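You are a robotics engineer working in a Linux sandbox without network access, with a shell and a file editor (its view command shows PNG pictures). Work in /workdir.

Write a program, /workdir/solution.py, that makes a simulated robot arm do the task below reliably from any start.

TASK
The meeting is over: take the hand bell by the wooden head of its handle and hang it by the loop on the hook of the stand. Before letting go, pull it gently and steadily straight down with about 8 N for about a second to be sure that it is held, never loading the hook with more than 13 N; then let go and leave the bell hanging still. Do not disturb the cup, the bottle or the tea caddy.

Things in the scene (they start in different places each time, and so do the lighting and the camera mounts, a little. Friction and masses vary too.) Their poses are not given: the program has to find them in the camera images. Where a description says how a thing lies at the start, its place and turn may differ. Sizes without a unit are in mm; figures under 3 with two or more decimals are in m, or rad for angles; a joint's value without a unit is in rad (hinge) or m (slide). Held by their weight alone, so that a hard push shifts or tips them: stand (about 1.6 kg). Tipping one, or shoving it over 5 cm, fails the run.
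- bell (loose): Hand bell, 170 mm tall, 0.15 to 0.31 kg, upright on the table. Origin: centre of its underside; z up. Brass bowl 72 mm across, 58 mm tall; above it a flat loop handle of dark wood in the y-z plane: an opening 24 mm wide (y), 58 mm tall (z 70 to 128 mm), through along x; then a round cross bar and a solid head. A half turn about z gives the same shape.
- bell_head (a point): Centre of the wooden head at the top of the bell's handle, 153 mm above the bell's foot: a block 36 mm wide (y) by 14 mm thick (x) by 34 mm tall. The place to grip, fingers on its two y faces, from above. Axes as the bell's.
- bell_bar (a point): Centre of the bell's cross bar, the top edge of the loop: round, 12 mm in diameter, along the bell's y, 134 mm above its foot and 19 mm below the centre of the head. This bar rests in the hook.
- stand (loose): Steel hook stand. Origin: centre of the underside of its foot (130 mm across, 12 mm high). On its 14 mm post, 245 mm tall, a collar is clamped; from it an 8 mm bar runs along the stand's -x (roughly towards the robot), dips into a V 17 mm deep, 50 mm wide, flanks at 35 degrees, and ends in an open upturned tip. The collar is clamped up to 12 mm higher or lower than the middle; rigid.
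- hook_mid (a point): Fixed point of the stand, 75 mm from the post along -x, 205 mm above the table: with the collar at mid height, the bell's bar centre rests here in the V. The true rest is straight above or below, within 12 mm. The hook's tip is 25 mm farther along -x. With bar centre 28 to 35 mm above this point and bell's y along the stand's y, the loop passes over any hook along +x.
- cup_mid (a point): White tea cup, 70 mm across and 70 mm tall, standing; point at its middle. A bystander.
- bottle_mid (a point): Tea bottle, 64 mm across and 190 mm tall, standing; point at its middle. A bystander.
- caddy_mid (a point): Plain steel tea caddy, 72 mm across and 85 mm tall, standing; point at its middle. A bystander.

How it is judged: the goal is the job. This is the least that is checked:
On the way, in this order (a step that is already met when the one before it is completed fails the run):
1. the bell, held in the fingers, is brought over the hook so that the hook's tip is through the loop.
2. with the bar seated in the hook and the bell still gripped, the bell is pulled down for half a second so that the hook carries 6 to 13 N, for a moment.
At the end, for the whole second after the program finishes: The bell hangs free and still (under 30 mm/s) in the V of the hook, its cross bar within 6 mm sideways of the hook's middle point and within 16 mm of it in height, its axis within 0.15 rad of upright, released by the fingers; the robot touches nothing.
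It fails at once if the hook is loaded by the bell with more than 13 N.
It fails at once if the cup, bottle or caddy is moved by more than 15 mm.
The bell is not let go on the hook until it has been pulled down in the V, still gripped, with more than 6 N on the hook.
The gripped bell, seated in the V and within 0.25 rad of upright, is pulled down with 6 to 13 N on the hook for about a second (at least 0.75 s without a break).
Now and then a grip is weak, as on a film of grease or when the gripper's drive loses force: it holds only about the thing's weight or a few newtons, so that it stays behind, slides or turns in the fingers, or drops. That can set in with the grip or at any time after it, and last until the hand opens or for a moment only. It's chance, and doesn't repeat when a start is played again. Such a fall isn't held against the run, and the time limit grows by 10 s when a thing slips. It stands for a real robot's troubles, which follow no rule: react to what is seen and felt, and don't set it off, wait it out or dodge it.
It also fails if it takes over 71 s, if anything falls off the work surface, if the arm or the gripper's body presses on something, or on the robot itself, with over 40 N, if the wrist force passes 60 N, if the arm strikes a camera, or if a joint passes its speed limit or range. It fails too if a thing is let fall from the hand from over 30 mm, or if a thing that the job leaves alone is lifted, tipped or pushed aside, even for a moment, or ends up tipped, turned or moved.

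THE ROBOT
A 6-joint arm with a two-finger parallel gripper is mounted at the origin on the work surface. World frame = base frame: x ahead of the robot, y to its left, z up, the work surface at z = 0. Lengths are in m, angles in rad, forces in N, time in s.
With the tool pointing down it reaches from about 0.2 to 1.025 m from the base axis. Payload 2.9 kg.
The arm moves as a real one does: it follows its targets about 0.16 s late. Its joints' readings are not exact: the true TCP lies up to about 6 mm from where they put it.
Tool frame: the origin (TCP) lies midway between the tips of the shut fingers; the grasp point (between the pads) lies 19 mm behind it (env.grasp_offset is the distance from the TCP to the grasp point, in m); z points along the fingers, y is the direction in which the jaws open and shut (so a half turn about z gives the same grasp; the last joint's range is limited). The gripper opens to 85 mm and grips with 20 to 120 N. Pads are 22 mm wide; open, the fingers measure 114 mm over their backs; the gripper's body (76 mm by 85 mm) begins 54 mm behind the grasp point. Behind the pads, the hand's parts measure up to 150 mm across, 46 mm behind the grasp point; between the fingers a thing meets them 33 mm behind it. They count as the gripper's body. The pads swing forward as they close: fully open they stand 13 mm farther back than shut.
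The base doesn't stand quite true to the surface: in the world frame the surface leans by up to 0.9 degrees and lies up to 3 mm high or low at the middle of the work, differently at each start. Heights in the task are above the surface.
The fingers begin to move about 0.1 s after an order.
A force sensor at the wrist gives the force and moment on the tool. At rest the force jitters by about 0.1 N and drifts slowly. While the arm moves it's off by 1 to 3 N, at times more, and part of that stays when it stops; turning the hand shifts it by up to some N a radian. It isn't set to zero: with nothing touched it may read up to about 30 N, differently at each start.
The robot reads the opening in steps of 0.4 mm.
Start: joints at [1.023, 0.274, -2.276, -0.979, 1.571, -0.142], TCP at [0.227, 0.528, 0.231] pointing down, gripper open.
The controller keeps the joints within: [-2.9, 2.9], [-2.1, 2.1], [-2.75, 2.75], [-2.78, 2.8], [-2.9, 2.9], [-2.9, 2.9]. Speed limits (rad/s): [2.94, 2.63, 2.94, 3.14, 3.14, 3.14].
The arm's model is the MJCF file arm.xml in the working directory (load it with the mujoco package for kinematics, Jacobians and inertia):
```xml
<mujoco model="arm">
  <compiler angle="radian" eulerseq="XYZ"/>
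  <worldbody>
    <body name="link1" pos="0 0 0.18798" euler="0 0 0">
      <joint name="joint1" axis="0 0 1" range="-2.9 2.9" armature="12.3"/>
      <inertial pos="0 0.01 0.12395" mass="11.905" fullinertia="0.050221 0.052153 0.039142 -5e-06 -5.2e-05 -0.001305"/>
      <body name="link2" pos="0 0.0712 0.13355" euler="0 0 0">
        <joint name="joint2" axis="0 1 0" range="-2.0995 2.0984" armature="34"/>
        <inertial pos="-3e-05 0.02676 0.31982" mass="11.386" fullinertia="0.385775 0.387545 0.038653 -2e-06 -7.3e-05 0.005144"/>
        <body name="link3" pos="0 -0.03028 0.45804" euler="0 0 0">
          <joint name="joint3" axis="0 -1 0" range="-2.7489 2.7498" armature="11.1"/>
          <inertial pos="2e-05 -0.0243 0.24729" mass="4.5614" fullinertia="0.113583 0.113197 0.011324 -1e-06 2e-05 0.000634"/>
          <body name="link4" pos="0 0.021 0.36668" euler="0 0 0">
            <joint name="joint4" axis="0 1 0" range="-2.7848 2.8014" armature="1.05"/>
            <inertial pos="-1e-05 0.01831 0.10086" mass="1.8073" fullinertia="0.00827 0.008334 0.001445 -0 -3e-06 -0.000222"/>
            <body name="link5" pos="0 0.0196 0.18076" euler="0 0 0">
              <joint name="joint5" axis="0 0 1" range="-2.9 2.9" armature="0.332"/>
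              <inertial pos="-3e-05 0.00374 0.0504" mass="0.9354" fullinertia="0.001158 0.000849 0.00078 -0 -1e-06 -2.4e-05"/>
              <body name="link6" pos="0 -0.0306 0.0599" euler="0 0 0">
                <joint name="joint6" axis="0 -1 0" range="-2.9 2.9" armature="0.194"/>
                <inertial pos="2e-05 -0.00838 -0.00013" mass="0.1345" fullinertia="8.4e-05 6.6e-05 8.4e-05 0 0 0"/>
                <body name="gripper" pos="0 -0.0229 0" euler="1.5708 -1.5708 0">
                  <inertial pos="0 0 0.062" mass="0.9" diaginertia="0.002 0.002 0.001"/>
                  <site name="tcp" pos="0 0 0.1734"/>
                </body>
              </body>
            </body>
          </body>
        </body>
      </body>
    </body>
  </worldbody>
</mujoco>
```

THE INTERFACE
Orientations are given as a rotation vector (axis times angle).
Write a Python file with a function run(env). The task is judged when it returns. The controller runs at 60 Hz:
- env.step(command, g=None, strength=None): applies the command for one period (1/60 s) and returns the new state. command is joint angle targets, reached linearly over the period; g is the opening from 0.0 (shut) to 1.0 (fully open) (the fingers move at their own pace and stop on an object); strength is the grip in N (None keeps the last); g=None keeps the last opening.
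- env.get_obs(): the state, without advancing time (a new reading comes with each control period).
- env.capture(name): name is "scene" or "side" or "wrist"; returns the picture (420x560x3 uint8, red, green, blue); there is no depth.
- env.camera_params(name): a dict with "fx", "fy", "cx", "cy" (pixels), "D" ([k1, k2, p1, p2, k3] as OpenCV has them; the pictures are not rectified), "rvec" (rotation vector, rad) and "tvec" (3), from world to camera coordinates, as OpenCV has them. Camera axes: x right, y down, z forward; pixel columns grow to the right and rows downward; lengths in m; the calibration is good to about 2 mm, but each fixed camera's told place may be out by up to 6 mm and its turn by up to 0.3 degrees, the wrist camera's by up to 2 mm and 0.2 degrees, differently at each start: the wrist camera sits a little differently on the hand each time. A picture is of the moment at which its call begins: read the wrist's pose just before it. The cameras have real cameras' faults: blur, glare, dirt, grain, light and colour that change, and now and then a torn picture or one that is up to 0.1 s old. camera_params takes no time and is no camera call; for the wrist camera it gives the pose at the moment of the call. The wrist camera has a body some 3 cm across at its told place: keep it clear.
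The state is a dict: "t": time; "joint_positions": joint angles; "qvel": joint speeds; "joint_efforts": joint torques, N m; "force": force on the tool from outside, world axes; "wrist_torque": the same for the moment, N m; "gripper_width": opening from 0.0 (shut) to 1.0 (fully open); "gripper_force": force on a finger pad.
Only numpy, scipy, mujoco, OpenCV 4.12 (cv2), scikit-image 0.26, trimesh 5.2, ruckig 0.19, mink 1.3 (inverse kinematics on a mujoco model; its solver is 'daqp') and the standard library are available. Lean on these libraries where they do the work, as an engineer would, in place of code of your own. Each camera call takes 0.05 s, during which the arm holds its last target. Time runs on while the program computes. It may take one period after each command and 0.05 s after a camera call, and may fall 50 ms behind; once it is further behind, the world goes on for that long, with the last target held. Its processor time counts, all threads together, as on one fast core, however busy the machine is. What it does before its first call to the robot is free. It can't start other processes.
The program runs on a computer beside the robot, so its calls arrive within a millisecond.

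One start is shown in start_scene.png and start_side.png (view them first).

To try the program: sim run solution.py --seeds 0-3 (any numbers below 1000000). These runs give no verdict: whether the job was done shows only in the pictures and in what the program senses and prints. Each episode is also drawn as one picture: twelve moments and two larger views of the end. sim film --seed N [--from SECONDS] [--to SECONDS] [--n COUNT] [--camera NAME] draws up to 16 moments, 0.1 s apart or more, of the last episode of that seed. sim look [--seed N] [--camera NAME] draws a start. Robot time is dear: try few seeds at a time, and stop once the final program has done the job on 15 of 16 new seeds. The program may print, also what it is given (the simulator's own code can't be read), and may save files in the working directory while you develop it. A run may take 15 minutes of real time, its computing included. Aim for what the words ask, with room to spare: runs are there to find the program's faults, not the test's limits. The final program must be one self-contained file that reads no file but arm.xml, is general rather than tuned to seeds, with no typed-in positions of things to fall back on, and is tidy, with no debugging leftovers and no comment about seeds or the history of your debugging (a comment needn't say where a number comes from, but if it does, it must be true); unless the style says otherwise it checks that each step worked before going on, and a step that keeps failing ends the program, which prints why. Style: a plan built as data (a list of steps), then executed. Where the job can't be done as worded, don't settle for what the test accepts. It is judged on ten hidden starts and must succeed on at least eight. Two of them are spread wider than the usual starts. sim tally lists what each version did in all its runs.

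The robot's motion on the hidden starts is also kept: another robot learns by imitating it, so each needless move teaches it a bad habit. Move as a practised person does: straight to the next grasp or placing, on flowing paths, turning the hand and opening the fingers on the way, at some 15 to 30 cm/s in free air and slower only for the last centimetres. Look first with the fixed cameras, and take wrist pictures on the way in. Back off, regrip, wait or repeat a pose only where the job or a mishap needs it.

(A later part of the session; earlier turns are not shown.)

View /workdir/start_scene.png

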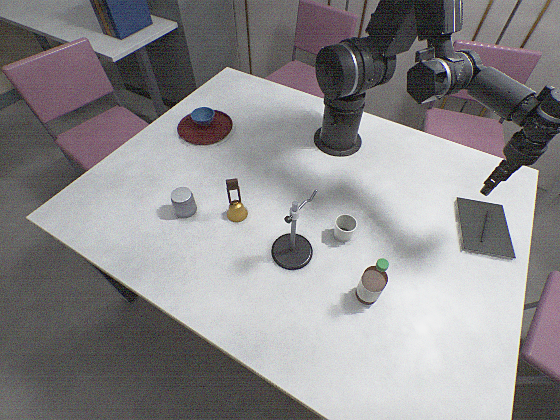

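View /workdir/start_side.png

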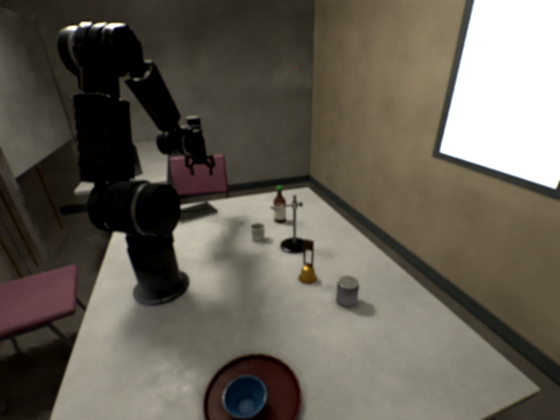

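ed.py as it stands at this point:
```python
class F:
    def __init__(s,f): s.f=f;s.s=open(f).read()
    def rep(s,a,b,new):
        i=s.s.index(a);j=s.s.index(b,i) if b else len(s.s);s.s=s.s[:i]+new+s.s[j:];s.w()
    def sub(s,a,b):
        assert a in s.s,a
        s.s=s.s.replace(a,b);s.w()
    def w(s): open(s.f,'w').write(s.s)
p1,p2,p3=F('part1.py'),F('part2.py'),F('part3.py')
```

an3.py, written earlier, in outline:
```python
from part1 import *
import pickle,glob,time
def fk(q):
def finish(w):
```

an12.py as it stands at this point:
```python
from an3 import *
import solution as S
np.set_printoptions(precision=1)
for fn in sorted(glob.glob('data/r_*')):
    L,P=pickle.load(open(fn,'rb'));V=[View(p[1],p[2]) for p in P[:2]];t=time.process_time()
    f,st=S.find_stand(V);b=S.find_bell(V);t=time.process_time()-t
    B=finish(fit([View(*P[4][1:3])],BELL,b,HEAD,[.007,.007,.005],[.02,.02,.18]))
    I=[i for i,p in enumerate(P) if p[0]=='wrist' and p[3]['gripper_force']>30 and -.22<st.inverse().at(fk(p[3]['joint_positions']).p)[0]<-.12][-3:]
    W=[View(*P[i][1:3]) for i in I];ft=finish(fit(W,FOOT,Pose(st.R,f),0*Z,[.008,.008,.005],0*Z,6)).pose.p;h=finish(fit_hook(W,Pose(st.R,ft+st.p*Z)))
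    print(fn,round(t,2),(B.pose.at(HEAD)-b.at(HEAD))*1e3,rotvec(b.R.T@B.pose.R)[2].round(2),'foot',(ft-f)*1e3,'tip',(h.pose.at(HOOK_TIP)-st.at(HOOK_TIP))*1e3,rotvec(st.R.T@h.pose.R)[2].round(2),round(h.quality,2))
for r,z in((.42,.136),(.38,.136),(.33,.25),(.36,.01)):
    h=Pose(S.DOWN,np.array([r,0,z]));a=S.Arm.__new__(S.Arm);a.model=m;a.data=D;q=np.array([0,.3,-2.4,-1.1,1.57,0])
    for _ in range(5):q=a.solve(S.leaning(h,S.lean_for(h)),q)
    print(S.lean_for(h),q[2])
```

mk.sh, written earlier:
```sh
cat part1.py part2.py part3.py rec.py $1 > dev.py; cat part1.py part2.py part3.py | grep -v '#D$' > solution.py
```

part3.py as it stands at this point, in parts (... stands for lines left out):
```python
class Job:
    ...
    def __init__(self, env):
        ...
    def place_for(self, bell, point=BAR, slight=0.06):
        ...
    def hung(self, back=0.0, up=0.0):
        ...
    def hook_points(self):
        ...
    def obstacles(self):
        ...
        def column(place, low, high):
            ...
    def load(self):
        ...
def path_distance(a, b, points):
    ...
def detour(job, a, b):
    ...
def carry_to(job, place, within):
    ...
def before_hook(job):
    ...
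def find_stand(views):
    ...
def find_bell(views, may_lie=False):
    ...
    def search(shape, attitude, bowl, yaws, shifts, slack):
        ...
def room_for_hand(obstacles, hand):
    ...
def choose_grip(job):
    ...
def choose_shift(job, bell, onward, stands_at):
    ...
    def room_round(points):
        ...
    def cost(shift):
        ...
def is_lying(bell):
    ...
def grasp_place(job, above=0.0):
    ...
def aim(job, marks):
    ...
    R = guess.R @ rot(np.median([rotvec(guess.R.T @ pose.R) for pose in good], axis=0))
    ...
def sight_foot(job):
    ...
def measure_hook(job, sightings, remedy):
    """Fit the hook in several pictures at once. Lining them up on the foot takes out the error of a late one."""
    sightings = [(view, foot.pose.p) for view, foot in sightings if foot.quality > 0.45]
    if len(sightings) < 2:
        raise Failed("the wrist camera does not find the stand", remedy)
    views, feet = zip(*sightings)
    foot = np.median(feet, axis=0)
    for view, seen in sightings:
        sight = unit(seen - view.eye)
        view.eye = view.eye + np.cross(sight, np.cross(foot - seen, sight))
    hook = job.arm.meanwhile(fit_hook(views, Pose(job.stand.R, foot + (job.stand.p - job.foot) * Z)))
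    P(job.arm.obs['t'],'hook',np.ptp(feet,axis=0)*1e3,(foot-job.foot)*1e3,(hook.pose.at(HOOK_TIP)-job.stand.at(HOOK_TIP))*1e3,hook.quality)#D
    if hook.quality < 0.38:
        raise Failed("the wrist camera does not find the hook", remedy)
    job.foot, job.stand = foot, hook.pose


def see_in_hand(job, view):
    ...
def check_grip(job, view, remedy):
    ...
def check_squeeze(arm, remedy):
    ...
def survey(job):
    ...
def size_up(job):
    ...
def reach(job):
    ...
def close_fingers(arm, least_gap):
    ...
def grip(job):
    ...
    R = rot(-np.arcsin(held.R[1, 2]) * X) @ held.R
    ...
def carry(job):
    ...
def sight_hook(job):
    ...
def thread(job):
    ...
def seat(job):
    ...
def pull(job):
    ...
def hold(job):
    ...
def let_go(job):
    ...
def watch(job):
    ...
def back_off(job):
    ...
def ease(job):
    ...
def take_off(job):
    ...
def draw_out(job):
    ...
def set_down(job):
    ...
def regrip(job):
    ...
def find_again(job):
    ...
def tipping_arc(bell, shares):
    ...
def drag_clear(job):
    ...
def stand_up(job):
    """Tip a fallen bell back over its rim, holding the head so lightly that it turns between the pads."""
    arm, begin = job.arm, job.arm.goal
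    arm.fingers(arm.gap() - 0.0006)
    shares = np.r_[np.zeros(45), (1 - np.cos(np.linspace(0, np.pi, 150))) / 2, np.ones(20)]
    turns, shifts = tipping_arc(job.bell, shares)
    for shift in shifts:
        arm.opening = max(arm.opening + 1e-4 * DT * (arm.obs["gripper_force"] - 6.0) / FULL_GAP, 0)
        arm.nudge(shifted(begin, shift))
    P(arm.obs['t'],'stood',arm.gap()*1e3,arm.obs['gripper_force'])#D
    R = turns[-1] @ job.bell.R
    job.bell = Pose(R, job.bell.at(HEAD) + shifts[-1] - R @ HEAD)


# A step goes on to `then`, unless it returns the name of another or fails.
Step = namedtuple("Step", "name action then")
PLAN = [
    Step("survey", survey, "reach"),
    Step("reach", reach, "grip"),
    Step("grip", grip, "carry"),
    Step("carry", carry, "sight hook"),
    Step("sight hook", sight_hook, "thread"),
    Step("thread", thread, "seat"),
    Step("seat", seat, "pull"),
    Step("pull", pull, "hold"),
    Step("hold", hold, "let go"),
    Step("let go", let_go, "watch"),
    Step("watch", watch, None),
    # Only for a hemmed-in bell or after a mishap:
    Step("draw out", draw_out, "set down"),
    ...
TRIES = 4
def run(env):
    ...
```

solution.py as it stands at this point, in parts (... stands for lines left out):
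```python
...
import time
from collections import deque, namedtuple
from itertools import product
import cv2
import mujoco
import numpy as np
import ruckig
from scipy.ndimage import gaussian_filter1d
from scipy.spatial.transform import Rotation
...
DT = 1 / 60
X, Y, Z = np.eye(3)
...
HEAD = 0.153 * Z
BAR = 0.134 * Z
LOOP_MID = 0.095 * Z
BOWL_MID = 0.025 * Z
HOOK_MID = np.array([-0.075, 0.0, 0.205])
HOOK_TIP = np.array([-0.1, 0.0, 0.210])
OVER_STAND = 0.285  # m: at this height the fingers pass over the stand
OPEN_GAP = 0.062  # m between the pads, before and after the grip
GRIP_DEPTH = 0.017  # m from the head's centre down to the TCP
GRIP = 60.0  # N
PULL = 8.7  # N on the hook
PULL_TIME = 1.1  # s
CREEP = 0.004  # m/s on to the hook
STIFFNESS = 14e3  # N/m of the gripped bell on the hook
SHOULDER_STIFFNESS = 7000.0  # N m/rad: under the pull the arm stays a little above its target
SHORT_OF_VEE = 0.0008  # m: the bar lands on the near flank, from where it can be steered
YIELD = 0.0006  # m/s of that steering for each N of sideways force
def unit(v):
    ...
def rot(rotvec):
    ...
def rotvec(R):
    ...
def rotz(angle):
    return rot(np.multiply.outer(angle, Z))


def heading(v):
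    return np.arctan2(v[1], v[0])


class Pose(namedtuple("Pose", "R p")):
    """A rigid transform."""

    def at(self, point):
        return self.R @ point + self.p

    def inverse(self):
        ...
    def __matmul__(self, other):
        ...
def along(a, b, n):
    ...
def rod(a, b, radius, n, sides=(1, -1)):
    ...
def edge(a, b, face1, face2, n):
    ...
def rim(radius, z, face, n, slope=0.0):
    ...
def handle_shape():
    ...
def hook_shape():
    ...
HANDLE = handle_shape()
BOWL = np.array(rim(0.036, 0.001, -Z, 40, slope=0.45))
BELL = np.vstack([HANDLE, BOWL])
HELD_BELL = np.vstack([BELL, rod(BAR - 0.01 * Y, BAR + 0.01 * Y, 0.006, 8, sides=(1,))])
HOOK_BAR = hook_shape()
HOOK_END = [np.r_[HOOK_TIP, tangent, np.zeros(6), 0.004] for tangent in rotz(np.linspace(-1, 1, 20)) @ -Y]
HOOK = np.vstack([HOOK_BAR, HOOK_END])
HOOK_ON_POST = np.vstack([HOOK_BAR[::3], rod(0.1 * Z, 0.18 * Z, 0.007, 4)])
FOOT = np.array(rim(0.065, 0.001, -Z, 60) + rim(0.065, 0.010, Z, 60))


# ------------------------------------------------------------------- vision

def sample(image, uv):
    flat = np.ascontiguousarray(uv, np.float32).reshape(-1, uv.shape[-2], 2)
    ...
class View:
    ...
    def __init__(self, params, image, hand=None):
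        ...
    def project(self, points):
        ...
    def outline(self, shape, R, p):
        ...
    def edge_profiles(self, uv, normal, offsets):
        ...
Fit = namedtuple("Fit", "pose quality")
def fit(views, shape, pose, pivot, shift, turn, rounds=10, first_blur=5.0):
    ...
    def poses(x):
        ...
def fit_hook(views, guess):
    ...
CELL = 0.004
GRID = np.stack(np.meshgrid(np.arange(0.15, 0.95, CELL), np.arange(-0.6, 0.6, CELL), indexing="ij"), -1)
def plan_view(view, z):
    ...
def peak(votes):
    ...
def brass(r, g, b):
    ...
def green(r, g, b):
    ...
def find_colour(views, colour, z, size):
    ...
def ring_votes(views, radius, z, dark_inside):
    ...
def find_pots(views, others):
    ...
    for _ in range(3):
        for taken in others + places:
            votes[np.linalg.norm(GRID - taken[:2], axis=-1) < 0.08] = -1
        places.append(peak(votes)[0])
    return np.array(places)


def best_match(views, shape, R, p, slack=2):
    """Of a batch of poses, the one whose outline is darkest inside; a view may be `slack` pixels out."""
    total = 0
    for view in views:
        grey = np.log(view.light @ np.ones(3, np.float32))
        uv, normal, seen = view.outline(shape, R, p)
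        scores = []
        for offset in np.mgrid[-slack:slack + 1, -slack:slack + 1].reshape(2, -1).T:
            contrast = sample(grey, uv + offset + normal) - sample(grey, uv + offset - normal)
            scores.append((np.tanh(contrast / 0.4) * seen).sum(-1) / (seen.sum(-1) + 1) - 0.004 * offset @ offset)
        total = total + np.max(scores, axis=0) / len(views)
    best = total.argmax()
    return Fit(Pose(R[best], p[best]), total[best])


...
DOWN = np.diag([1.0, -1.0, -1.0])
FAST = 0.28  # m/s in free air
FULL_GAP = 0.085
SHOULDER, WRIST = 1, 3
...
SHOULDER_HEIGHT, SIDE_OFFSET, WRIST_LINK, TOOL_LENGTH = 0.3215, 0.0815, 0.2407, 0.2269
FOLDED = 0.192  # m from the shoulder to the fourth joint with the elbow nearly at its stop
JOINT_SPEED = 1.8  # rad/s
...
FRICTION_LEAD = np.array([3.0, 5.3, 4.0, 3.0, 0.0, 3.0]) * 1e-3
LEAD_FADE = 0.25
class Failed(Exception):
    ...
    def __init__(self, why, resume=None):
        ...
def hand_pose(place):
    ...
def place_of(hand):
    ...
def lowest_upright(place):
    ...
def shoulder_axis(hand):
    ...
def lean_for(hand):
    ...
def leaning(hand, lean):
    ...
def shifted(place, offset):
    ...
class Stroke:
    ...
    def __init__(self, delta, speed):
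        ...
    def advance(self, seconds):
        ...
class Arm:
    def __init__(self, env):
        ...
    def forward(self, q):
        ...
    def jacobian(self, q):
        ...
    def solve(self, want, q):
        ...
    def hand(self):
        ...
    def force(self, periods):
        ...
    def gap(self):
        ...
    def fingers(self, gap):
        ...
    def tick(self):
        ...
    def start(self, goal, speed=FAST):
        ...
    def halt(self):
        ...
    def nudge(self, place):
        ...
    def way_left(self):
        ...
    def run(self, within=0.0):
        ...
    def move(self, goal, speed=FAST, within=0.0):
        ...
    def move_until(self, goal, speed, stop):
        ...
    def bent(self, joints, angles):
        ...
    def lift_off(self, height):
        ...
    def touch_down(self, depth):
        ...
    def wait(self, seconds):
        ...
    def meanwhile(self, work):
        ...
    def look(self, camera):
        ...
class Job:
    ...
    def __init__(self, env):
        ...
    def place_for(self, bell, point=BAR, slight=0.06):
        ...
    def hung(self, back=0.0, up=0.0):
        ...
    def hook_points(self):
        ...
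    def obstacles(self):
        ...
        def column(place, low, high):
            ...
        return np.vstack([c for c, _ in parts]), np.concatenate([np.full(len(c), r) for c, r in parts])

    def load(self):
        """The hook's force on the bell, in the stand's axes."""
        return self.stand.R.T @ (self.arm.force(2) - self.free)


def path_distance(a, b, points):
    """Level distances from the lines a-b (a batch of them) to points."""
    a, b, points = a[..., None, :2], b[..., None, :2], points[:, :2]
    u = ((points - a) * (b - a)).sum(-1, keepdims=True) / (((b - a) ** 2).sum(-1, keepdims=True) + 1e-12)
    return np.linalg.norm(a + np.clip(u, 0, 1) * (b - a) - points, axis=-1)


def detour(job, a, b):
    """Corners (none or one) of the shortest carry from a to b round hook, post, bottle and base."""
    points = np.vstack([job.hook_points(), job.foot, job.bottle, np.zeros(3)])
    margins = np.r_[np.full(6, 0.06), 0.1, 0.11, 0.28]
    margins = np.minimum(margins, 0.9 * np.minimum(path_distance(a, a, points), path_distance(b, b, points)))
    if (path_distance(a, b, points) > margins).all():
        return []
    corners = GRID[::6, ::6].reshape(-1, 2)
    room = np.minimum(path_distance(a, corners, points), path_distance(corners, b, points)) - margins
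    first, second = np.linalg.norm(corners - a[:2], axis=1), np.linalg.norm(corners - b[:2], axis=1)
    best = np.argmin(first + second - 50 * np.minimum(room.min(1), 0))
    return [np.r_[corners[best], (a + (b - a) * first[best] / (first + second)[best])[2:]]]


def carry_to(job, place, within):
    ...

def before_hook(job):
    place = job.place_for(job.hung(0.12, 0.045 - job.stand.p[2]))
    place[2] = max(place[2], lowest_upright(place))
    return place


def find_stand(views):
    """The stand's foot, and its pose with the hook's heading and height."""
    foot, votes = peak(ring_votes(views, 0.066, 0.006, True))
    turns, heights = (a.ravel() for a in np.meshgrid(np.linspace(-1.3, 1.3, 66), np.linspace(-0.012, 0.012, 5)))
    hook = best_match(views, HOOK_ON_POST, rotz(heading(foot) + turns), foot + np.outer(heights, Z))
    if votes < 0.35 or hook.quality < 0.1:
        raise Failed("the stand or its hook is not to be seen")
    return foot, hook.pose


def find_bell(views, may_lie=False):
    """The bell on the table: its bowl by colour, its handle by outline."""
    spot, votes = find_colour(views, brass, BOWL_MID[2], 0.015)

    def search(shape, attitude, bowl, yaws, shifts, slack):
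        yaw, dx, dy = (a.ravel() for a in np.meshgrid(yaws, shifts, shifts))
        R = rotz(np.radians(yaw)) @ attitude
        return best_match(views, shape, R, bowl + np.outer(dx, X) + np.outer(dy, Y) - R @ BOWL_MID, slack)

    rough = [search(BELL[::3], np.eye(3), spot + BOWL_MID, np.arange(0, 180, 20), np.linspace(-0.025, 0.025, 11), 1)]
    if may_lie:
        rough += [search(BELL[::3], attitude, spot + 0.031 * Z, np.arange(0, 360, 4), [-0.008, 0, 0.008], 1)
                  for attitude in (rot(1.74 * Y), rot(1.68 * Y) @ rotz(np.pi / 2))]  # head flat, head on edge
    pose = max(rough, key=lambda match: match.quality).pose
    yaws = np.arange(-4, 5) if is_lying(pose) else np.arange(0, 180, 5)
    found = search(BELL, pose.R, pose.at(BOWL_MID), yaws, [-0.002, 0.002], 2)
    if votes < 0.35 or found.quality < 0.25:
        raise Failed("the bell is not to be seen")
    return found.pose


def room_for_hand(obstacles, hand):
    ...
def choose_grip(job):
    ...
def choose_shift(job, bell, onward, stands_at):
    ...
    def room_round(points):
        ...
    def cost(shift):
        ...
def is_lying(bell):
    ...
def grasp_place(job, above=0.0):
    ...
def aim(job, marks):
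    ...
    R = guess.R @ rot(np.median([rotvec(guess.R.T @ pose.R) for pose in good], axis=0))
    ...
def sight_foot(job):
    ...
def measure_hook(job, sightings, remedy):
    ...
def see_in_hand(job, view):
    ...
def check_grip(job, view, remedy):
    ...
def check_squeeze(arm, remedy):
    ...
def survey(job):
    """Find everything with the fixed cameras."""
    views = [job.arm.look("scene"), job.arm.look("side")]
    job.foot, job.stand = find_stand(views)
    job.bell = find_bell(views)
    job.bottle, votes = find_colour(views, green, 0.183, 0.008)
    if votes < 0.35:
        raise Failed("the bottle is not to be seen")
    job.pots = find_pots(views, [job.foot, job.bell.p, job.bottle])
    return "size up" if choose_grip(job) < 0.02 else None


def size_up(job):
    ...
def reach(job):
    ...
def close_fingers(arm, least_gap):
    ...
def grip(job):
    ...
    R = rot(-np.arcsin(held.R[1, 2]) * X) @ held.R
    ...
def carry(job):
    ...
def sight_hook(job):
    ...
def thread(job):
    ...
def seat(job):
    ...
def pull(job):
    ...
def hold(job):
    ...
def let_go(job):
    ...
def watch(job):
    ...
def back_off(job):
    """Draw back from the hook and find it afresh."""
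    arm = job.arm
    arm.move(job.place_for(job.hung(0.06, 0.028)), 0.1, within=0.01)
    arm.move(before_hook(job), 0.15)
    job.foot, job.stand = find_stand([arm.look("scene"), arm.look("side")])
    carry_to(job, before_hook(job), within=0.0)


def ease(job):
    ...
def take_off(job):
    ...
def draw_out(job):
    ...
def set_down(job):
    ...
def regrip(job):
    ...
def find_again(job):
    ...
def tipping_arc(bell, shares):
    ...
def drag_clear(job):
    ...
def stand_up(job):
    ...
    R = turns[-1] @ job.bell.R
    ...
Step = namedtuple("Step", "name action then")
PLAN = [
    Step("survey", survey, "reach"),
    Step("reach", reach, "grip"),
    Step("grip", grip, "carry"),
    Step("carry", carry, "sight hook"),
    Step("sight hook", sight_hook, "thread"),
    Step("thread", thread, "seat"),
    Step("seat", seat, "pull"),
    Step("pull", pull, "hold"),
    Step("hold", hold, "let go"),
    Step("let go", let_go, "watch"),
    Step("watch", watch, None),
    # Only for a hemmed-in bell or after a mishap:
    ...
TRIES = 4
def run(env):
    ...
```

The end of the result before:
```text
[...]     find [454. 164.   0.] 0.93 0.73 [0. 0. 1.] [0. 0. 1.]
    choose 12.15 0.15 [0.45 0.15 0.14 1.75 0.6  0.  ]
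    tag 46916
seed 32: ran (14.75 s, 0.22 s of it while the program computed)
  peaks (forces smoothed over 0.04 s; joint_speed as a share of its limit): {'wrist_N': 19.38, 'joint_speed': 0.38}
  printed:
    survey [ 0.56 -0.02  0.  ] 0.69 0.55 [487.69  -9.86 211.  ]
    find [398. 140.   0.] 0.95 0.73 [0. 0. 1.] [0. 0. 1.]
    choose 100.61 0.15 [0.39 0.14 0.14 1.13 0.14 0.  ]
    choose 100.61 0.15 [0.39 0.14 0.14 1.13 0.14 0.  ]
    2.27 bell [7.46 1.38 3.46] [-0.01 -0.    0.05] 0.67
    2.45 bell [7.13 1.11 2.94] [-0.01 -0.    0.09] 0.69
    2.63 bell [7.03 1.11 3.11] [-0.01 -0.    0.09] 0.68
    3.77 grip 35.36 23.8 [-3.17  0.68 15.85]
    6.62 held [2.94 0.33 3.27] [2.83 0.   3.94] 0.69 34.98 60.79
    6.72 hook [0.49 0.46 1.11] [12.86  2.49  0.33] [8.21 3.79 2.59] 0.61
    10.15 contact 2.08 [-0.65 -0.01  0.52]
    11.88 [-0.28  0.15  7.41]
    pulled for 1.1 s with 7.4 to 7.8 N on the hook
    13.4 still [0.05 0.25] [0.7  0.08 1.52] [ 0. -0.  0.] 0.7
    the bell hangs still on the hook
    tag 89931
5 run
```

```bash
cd /workdir; wc -l part?.py; grep -n '^def \|^class \|^PLAN' part3.py | awk -F'[ (]' '{print $2}' | sort | uniq -d; python - <<'E'
from ed import *
p3.sub('''    Step("draw out"''','''    Step("size up", size_up, "reach"),
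    Step("draw out"''')
p3.sub('''    hook = job.arm.meanwhile(fit_hook(views, Pose(job.stand.R, foot + (job.stand.p - job.foot) * Z)))
''','''    hook, origin = Fit(None, 0.0), foot + (job.stand.p - job.foot) * Z
    for turn in (0.0, 0.15, -0.15, 0.3, -0.3, 0.45, -0.45):
        if hook.quality < 0.45:
            found = job.arm.meanwhile(fit_hook(views, Pose(job.stand.R @ rotz(turn), origin)))
            hook = max(hook, found, key=lambda f: f.quality)
''')
E
sh mk.sh; sim run dev.py --seeds 106,43,113,15 | grep -v -E 'drawn'
```

```text
  303 part1.py
  219 part2.py
  657 part3.py
 1179 total
seed 106: ran (31.84 s, 0.26 s of it while the program computed)
  peaks (forces smoothed over 0.04 s; joint_speed as a share of its limit): {'wrist_N': 25.53, 'joint_speed': 0.51}
  printed:
    survey [ 0.58 -0.12  0.  ] 0.66 0.41 [ 541.03 -185.25  193.  ]
    find [ 474. -192.    0.] 0.84 0.67 [0. 0. 1.] [0. 0. 1.]
    choose 6.77 0.15 [ 0.47 -0.21  0.14 -0.87 -0.14  0.  ]
    3.68 bell [5.78 2.54 2.24] [ 0.01 -0.01 -0.06] 0.63
    3.75 bell [5.7  2.69 2.65] [ 0.01 -0.01 -0.05] 0.64
    4.47 hook [0.01 0.05 0.23] [ 4.19  1.45 -1.99] [-24.91  23.63   1.46] 0.26
    4.5 s, size up: the wrist camera does not find the hook
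    choose 6.52 0.15 [ 0.48 -0.21  0.14 -0.93 -0.35  0.  ]
    6.5 bell [-1.25  0.12  2.18] [0.01 0.   0.07] 0.57
    6.7 bell [-1.73  0.52  2.06] [ 0.01 -0.   -0.01] 0.54
    6.88 bell [-1.31  0.95  0.35] [ 0.01 -0.   -0.06] 0.56
    8.02 grip 35.36 23.11 [-0.2  -0.05 -2.06]
    8.53 held [-7.21  1.44  3.77] [-6.73 -0.02  1.72] 0.46 35.36 23.07
    8.53 shift [-35.    60.62   0.  ] 4.99
    11.07 bell [-0.07 -1.88 -0.41] [-0.02  0.01  0.08] 0.39
    11.13 bell [-2.45 -2.91 -2.96] [0.02 0.01 0.05] 0.4
    choose 48.62 0.15 [ 0.44 -0.15  0.14 -0.86  0.    0.  ]
    12.38 grip 35.36 23.74 [-0.73 -0.4   7.32]
    15.7 held [-7.34  1.18  0.37] [-3.45  0.01  2.24] 0.62 34.6 60.03
    16.72 hook [2.07 3.49 2.02] [-3.11  7.27 -3.49] [14.47 -2.57 -1.81] 0.29
    16.7 s, sight hook: the wrist camera does not find the hook
    survey [ 0.57 -0.12  0.  ] 0.67 0.42 [ 535.93 -182.81  211.  ]
    19.45 held [-8.42  0.95  2.06] [-3.45  0.01  2.24] 0.63 34.6 60.07
    20.47 hook [0.21 0.65 0.68] [ 5.16  3.28 -3.34] [19.32  3.4   1.2 ] 0.22
    20.5 s, sight hook: the wrist camera does not find the hook
    survey [ 0.57 -0.12  0.  ] 0.67 0.41 [ 535.93 -182.81  217.  ]
    22.5 held [-8.84  0.77  2.79] [-3.45  0.01  2.24] 0.63 34.6 60.06
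    22.5 s, sight hook: the bell has moved in the fingers
    22.58 held [-9.15  0.64  3.33] [-3.45  0.01  2.24] 0.64 34.6 60.06
    22.58 shift [-60.62 -35.     0.  ] 106.66
    26.57 bell [-1.15  0.15 -0.2 ] [-0.01 -0.01 -0.02] 0.69
    26.63 bell [-1.09  0.2  -0.15] [-0.01 -0.   -0.01] 0.7
    choose 33.2 0.15 [ 0.45 -0.27  0.14  1.08  0.    0.  ]
    27.42 grip 35.74 17.93 [-1.42  1.05 11.49]
    29.38 held [-0.11  0.77  1.81] [-0.15  0.    1.82] 0.67 34.98 60.35
    30.48 hook [0.32 0.49 0.68] [ 5.2   3.24 -3.22] [16.45 -1.68 20.43] 0.24
    30.5 s, sight hook: the wrist camera does not find the hook
    giving up: 'sight hook' keeps failing
    tag 32374
seed 43: ran (17.47 s, 0.19 s of it while the program computed)
  peaks (forces smoothed over 0.04 s; joint_speed as a share of its limit): {'wrist_N': 8.19, 'joint_speed': 0.37}
  printed:
    survey [ 0.53 -0.1   0.  ] 0.65 0.39 [ 467.3  -134.29  211.  ]
    find [ 418. -176.    0.] 0.73 0.64 [0. 0. 1.] [0. 0. 1.]
    choose 1.44 0.15 [ 0.42 -0.2   0.14  0.09  0.    0.  ]
    3.61 bell [-3.06  0.6   2.75] [-0.01 -0.01 -0.03] 0.57
    3.68 bell [-2.88  0.97  3.6 ] [-0.01 -0.01 -0.01] 0.6
    3.86 hook [0.01 0.08 0.24] [ 6.45 -2.75  2.14] [-3.29 16.61  6.41] 0.69
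    choose 6.79 0.15 [ 0.41 -0.2   0.14  0.07  0.    0.  ]
    5.14 bell [ 0.14 -0.15  1.31] [-0.   -0.    0.04] 0.61
    5.32 bell [-0.36  0.09  0.13] [-0.01 -0.    0.03] 0.62
    5.51 bell [-0.54  0.23  0.11] [-0.01 -0.01  0.03] 0.63
    6.62 grip 37.26 19.66 [0.09 1.5  5.13]
    8.89 held [-0.49  0.18  0.98] [-0.76  0.    3.25] 0.61 34.98 59.36
    9.02 hook [0.24 0.3  0.51] [ 1.11 -0.95 -0.98] [-0.6   0.35 -2.74] 0.55
    12.86 contact 2.62 [-0.76 -0.22 -1.59]
    14.54 [0.98 0.94 8.01]
    pulled for 1.1 s with 7.9 to 8.9 N on the hook
    16.18 still [0.14 0.41] [-0.08 -0.84 -2.78] [-0.   -0.01  0.  ] 0.63
    the bell hangs still on the hook
    tag 91017
seed 113: ran (18.09 s, 0.28 s of it while the program computed)
  peaks (forces smoothed over 0.04 s; joint_speed as a share of its limit): {'wrist_N': 6.17, 'joint_speed': 0.44}
  printed:
    survey [ 0.65 -0.15  0.  ] 0.79 0.65 [ 579.52 -156.79  199.  ]
    find [ 498. -196.    0.] 0.95 0.77 [0. 0. 1.] [0. 0. 1.]
    choose 11.33 0.15 [ 0.5  -0.21  0.14 -0.61 -0.35  0.  ]
    3.69 bell [6.32 0.95 1.96] [ 0.   -0.01 -0.02] 0.57
    3.76 bell [6.25 1.04 1.97] [ 0.   -0.01 -0.02] 0.58
    3.94 hook [0.03 0.03 0.23] [11.48 -4.25 -0.53] [ 9.22 -1.45 11.02] 0.6
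    choose 5.66 0.15 [ 0.5  -0.2   0.14 -0.63 -0.14 -0.  ]
    5.48 bell [-0.59 -0.8   2.22] [-0.  0.  0.] 0.51
    5.68 bell [-0.76 -0.47  1.3 ] [-0.01  0.    0.01] 0.52
    5.86 bell [-0.73 -0.51  2.02] [-0.    0.    0.01] 0.52
    6.98 grip 36.12 19.3 [-0.32  0.49 -0.58]
    9.49 held [-3.17 -0.24  2.96] [-2.87  0.    2.38] 0.52 34.98 58.17
    9.66 hook [0.4  0.08 0.21] [-0.12 -0.21  0.76] [-0.45 -0.12  0.32] 0.5
    13.76 contact 2.85 [-0.9  -0.08 -2.69]
    15.16 [-1.05  1.23  8.51]
    pulled for 1.1 s with 7.9 to 9.1 N on the hook
    16.79 still [1.21 0.46] [ 0.24 -1.36 -1.72] [ 0.01 -0.   -0.  ] 0.5
    the bell hangs still on the hook
    tag 75743
seed 15: ran (21.02 s, 0.2 s of it while the program computed)
  peaks (forces smoothed over 0.04 s; joint_speed as a share of its limit): {'wrist_N': 11.12, 'joint_speed': 0.49}
  printed:
    survey [0.59 0.11 0.  ] 0.75 0.39 [520.89 137.13 217.  ]
    find [454. 164.   0.] 0.93 0.73 [0. 0. 1.] [0. 0. 1.]
    choose 12.15 0.15 [0.45 0.15 0.14 1.75 0.6  0.  ]
    2.45 bell [1.37 1.53 2.06] [-0.01 -0.01 -0.03] 0.6
    2.52 bell [1.33 1.57 1.91] [-0.01 -0.01 -0.03] 0.6
    2.7 hook [0.05 0.03 0.21] [ 2.11  0.77 -1.96] [-2.06 -5.74 -6.24] 0.49
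    choose 5.79 0.15 [ 0.45  0.16  0.15 -1.43 -0.14 -0.  ]
    4.15 bell [ 0.38 -1.01  2.53] [ 0.01 -0.   -0.02] 0.58
    4.35 bell [ 0.82 -1.08  2.01] [ 0.01  0.   -0.02] 0.58
    4.53 bell [ 0.16 -2.01  4.99] [ 0.01  0.01 -0.01] 0.55
    5.67 grip 35.36 21.29 [-1.5   0.26  2.8 ]
    6.18 held [-2.14 -1.1  21.24] [-2.67 -0.   19.67] 0.56 35.36 20.82
    6.18 shift [-35.    60.62   0.  ] 5.67
    8.77 bell [-0.62 -1.67  0.55] [ 0.01  0.02 -0.01] 0.61
    8.83 bell [-0.56 -1.63  0.42] [ 0.01  0.02 -0.01] 0.61
    choose 44.58 0.15 [ 0.42  0.22  0.14 -1.44  0.    0.  ]
    9.82 grip 35.36 23.73 [-0.12 -0.24 -0.85]
    12.47 held [ 0.91 -1.46  1.77] [-0.37 -0.    2.07] 0.66 34.98 61.26
    12.62 hook [0.71 0.07 0.7 ] [ 0.64 -0.1  -0.42] [ 0.07 -0.17  0.59] 0.48
    16.05 contact 2.27 [-0.67  0.08 -0.18]
    18.08 [ 0.3  -1.13  9.28]
    pulled for 1.1 s with 8.6 to 10.1 N on the hook
    19.72 still [0.45 0.29] [-0.    0.89 -1.96] [ 0.01  0.01 -0.01] 0.61
    the bell hangs still on the hook
    tag 46916
4 run
```

```bash
cd /workdir; cat > an13.py <<'E'
from an3 import *
import solution as S
L,P=pickle.load(open('data/r_32374.pkl','rb'));V=[View(p[1],p[2]) for p in P[:2]];f,st=S.find_stand(V)
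for i in(0,1,4):draw(View(*P[i][1:3]),P[i][2],np.vstack([HOOK_ON_POST,FOOT[::4]]),st)
cv2.imwrite('v.png',np.hstack(T+[P[-1][2][:380]])[...,::-1])
E
python an13.py
```

View /workdir/v.png

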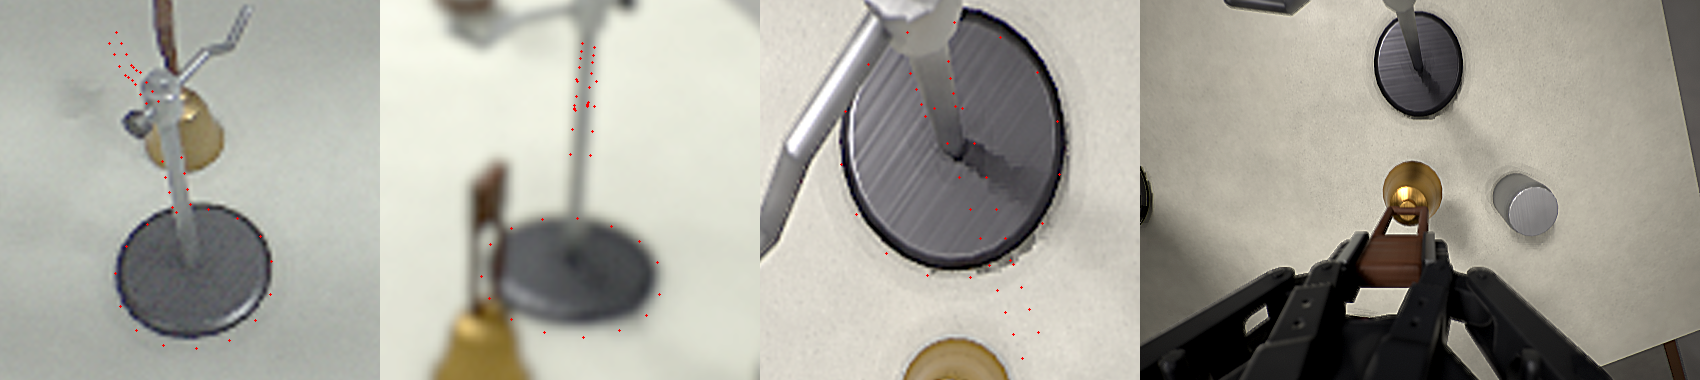

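```bash
cd /workdir; python - <<'E'
from ed import *
p1.sub("HOOK_ON_POST = np.vstack([HOOK_BAR[::3], rod(0.1 * Z, 0.18 * Z, 0.007, 4)])\n","")
p1.sub("def best_match",'''def line_votes(view, lines, uprights):
    """How well each of a batch of polylines lies on a thin line, light or dark, other than on the uprights."""
    grey = np.log(view.light @ np.ones(3, np.float32))
    uv = view.project(lines)
    normal = unit(np.gradient(uv, axis=1))[..., ::-1] * [1, -1]
    hidden = np.zeros(uv.shape[:2], bool)
    for upright in uprights:
        hidden |= path_distance(*view.project(np.array(upright)), uv.reshape(-1, 2)).reshape(hidden.shape) < 5
    scores = []
    for offset in 1.3 * np.mgrid[-1:2, -1:2].reshape(2, -1).T:
        left, *middle, right = (sample(grey, uv + offset + k * normal) for k in (-3.5, -0.8, 0.8, 3.5))
        darker = np.minimum(left, right) - np.minimum(*middle)
        lighter = np.maximum(*middle) - np.maximum(left, right)
        strength = np.tanh(np.maximum(darker, lighter).clip(0) / 0.12)
        scores.append(np.where(hidden, 0.3, strength).mean(1) - 0.005 * offset @ offset)
    return np.max(scores, axis=0)


def best_match''')
i=p3.s.index('def path_distance');j=p3.s.index('def detour');pd=p3.s[i:j];p3.sub(pd,'')
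p1.sub("class Pose",pd.replace("Level distances from the lines a-b (a batch of them) to points.","Distances, in the first two coordinates, from the segments a-b (one or a batch) to points.")+"class Pose")
p3.rep("def find_stand","def find_bell",'''def find_stand(views, bell):
    """The stand's foot, and its pose with the hook's heading (roughly towards the robot) and height."""
    foot, foot_votes = peak(ring_votes(views, 0.066, 0.006, True))
    turns, heights = (a.ravel() for a in np.meshgrid(np.linspace(-1.2, 1.2, 81), np.linspace(-0.012, 0.012, 7)))
    R, p = rotz(heading(foot) + turns), foot + np.outer(heights, Z)
    lines = HOOK_BAR[::2, :3] @ R.transpose(0, 2, 1) + p[:, None]
    uprights = [(foot, foot + 0.25 * Z), (bell.p, bell.at(0.17 * Z))]
    votes = np.average([line_votes(view, lines, uprights) for view in views], axis=0, weights=[2, 1]) - 0.1 * turns ** 2
    best = votes.argmax()
    P('survey',foot,foot_votes,votes[best],votes[abs(turns-turns[best])>.3].max(),heading(R[best,:,0]),heights[best]*1e3)#D
    if foot_votes < 0.35 or votes[best] < 0.2:
        raise Failed("the stand or its hook is not to be seen")
    return foot, Pose(R[best], p[best])


''')
p3.sub('''    job.foot, job.stand = find_stand(views)
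    job.bell = find_bell(views)
''','''    job.bell = find_bell(views)
    job.foot, job.stand = find_stand(views, job.bell)
''')
p3.sub('find_stand([arm.look("scene"), arm.look("side")])','find_stand([arm.look("scene"), arm.look("side")], arm.hand() @ job.held)')
p1.sub(", slack=2):",", slack):")
E
sh mk.sh; cat > an12.py <<'E'
from an3 import *
import dev as S
np.set_printoptions(precision=2)
for fn in sorted(glob.glob('data/r_*')):
    L,P=pickle.load(open(fn,'rb'));V=[View(p[1],p[2]) for p in P[:2]]
    b=S.find_bell(V);f,st=S.find_stand(V,b)
    I=[i for i,p in enumerate(P) if p[0]=='wrist' and p[3]['gripper_force']>30 and -.22<st.inverse().at(fk(p[3]['joint_positions']).p)[0]<-.12][-3:]
    W=[View(*P[i][1:3]) for i in I];ft=finish(fit(W,FOOT,Pose(st.R,f),0*Z,[.008,.008,.005],0*Z,6)).pose.p;h=finish(fit_hook(W,Pose(st.R,ft+st.p*Z)))
    print('         ',fn,'tip',(h.pose.at(HOOK_TIP)-st.at(HOOK_TIP))*1e3,rotvec(st.R.T@h.pose.R)[2].round(2),round(h.quality,2))
for fn in sorted(glob.glob('data/p0*'))[10:]:
    d=pickle.load(open(fn,'rb'));V=[View(d[n][0],d[n][1][1]) for n in('scene','side')];S.find_stand(V,S.find_bell(V))
E
python an12.py | grep -v ^find
```

```text
survey [ 0.71 -0.14  0.  ] 0.76 0.9 0.4 -0.31 4.0
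          data/r_01559.pkl tip [ 1.95 -7.37  1.37] 0.03 0.51
survey [0.62 0.06 0.  ] 0.79 0.86 0.31 -0.05 12.0
          data/r_06840.pkl tip [ 3.83  1.88 12.91] -0.05 0.49
survey [ 0.65 -0.09  0.  ] 0.55 0.91 0.52 0.05 -12.0
          data/r_08551.pkl tip [1.17 2.77 5.68] 0.02 0.54
survey [ 0.56 -0.07  0.  ] 0.68 0.78 0.32 0.21 0.0
          data/r_29157.pkl tip [ 5.13 -6.81 10.11] 0.01 0.53
survey [0.54 0.11 0.  ] 0.7 0.58 0.18 -0.15 4.0
          data/r_31720.pkl tip [ 2.63 -1.18 -9.37] -0.01 0.59
survey [ 0.58 -0.12  0.  ] 0.66 0.66 0.36 -0.08 12.0
          data/r_32374.pkl tip [-2.99  0.25  0.  ] 0.0 0.0
survey [0.59 0.08 0.  ] 0.76 0.88 0.3 -0.19 -8.0
          data/r_32420.pkl tip [ 3.54 -1.55  5.58] -0.0 0.5
survey [0.59 0.01 0.  ] 0.78 0.87 0.47 -0.29 8.0
          data/r_46324.pkl tip [10.85  5.53  1.8 ] -0.04 0.53
survey [0.59 0.11 0.  ] 0.75 0.69 0.39 -0.3 0.0
          data/r_46916.pkl tip [1.37 3.3  7.7 ] -0.06 0.48
survey [0.52 0.01 0.  ] 0.73 0.86 0.41 -0.16 0.0
          data/r_53186.pkl tip [ 7.03  1.27 -1.96] 0.06 0.61
survey [0.62 0.04 0.  ] 0.72 0.83 0.31 0.21 -8.0
          data/r_60180.pkl tip [  0.73 -12.51  16.53] 0.06 0.49
survey [ 0.67 -0.    0.  ] 0.75 0.8 0.4 -0.34 12.0
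          data/r_68339.pkl tip [10.34  7.12  5.04] -0.05 0.51
survey [ 0.65 -0.15  0.  ] 0.79 0.97 0.51 0.17 0.0
          data/r_75743.pkl tip [8.04 3.26 6.56] -0.07 0.5
survey [0.67 0.16 0.  ] 0.63 0.79 0.28 0.35 -4.0
          data/r_77265.pkl tip [0.72 2.28 4.3 ] 0.01 0.53
survey [0.66 0.05 0.  ] 0.74 0.89 0.37 -0.32 8.0
          data/r_86313.pkl tip [-1.47 -4.45  0.28] -0.01 0.51
survey [ 0.56 -0.02  0.  ] 0.69 0.93 0.47 -0.1 4.0
          data/r_89931.pkl tip [8.84 7.14 7.43] -0.04 0.61
survey [0.64 0.08 0.  ] 0.75 0.77 0.32 -0.24 -4.0
          data/r_90626.pkl tip [ 6.4  -3.27  7.96] 0.03 0.53
survey [ 0.53 -0.1   0.  ] 0.65 0.76 0.4 0.38 4.0
          data/r_91017.pkl tip [-0.13  8.76  5.72] -0.11 0.55
survey [0.62 0.12 0.  ] 0.7 0.77 0.28 0.16 12.0
          data/r_92784.pkl tip [-4.18 -1.94  1.91] 0.07 0.51
survey [ 0.52 -0.01  0.  ] 0.75 0.9 0.47 -0.32 -4.0
          data/r_98543.pkl tip [ 2.69  6.99 -3.42] -0.06 0.52
survey [0.69 0.13 0.  ] 0.72 0.8 0.31 -0.27 -4.0
survey [0.62 0.04 0.  ] 0.72 0.82 0.3 0.21 -8.0
survey [ 0.58 -0.13  0.  ] 0.58 0.63 0.49 0.08 12.0
survey [ 0.53 -0.1   0.  ] 0.65 0.76 0.4 0.38 4.0
survey [0.6 0.1 0. ] 0.74 0.8 0.41 -0.16 8.0
survey [ 0.65 -0.    0.  ] 0.63 0.55 0.44 -0.34 0.0
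survey [ 0.58 -0.12  0.  ] 0.66 0.67 0.37 -0.08 12.0
survey [ 0.65 -0.15  0.  ] 0.8 0.96 0.54 0.17 0.0
```

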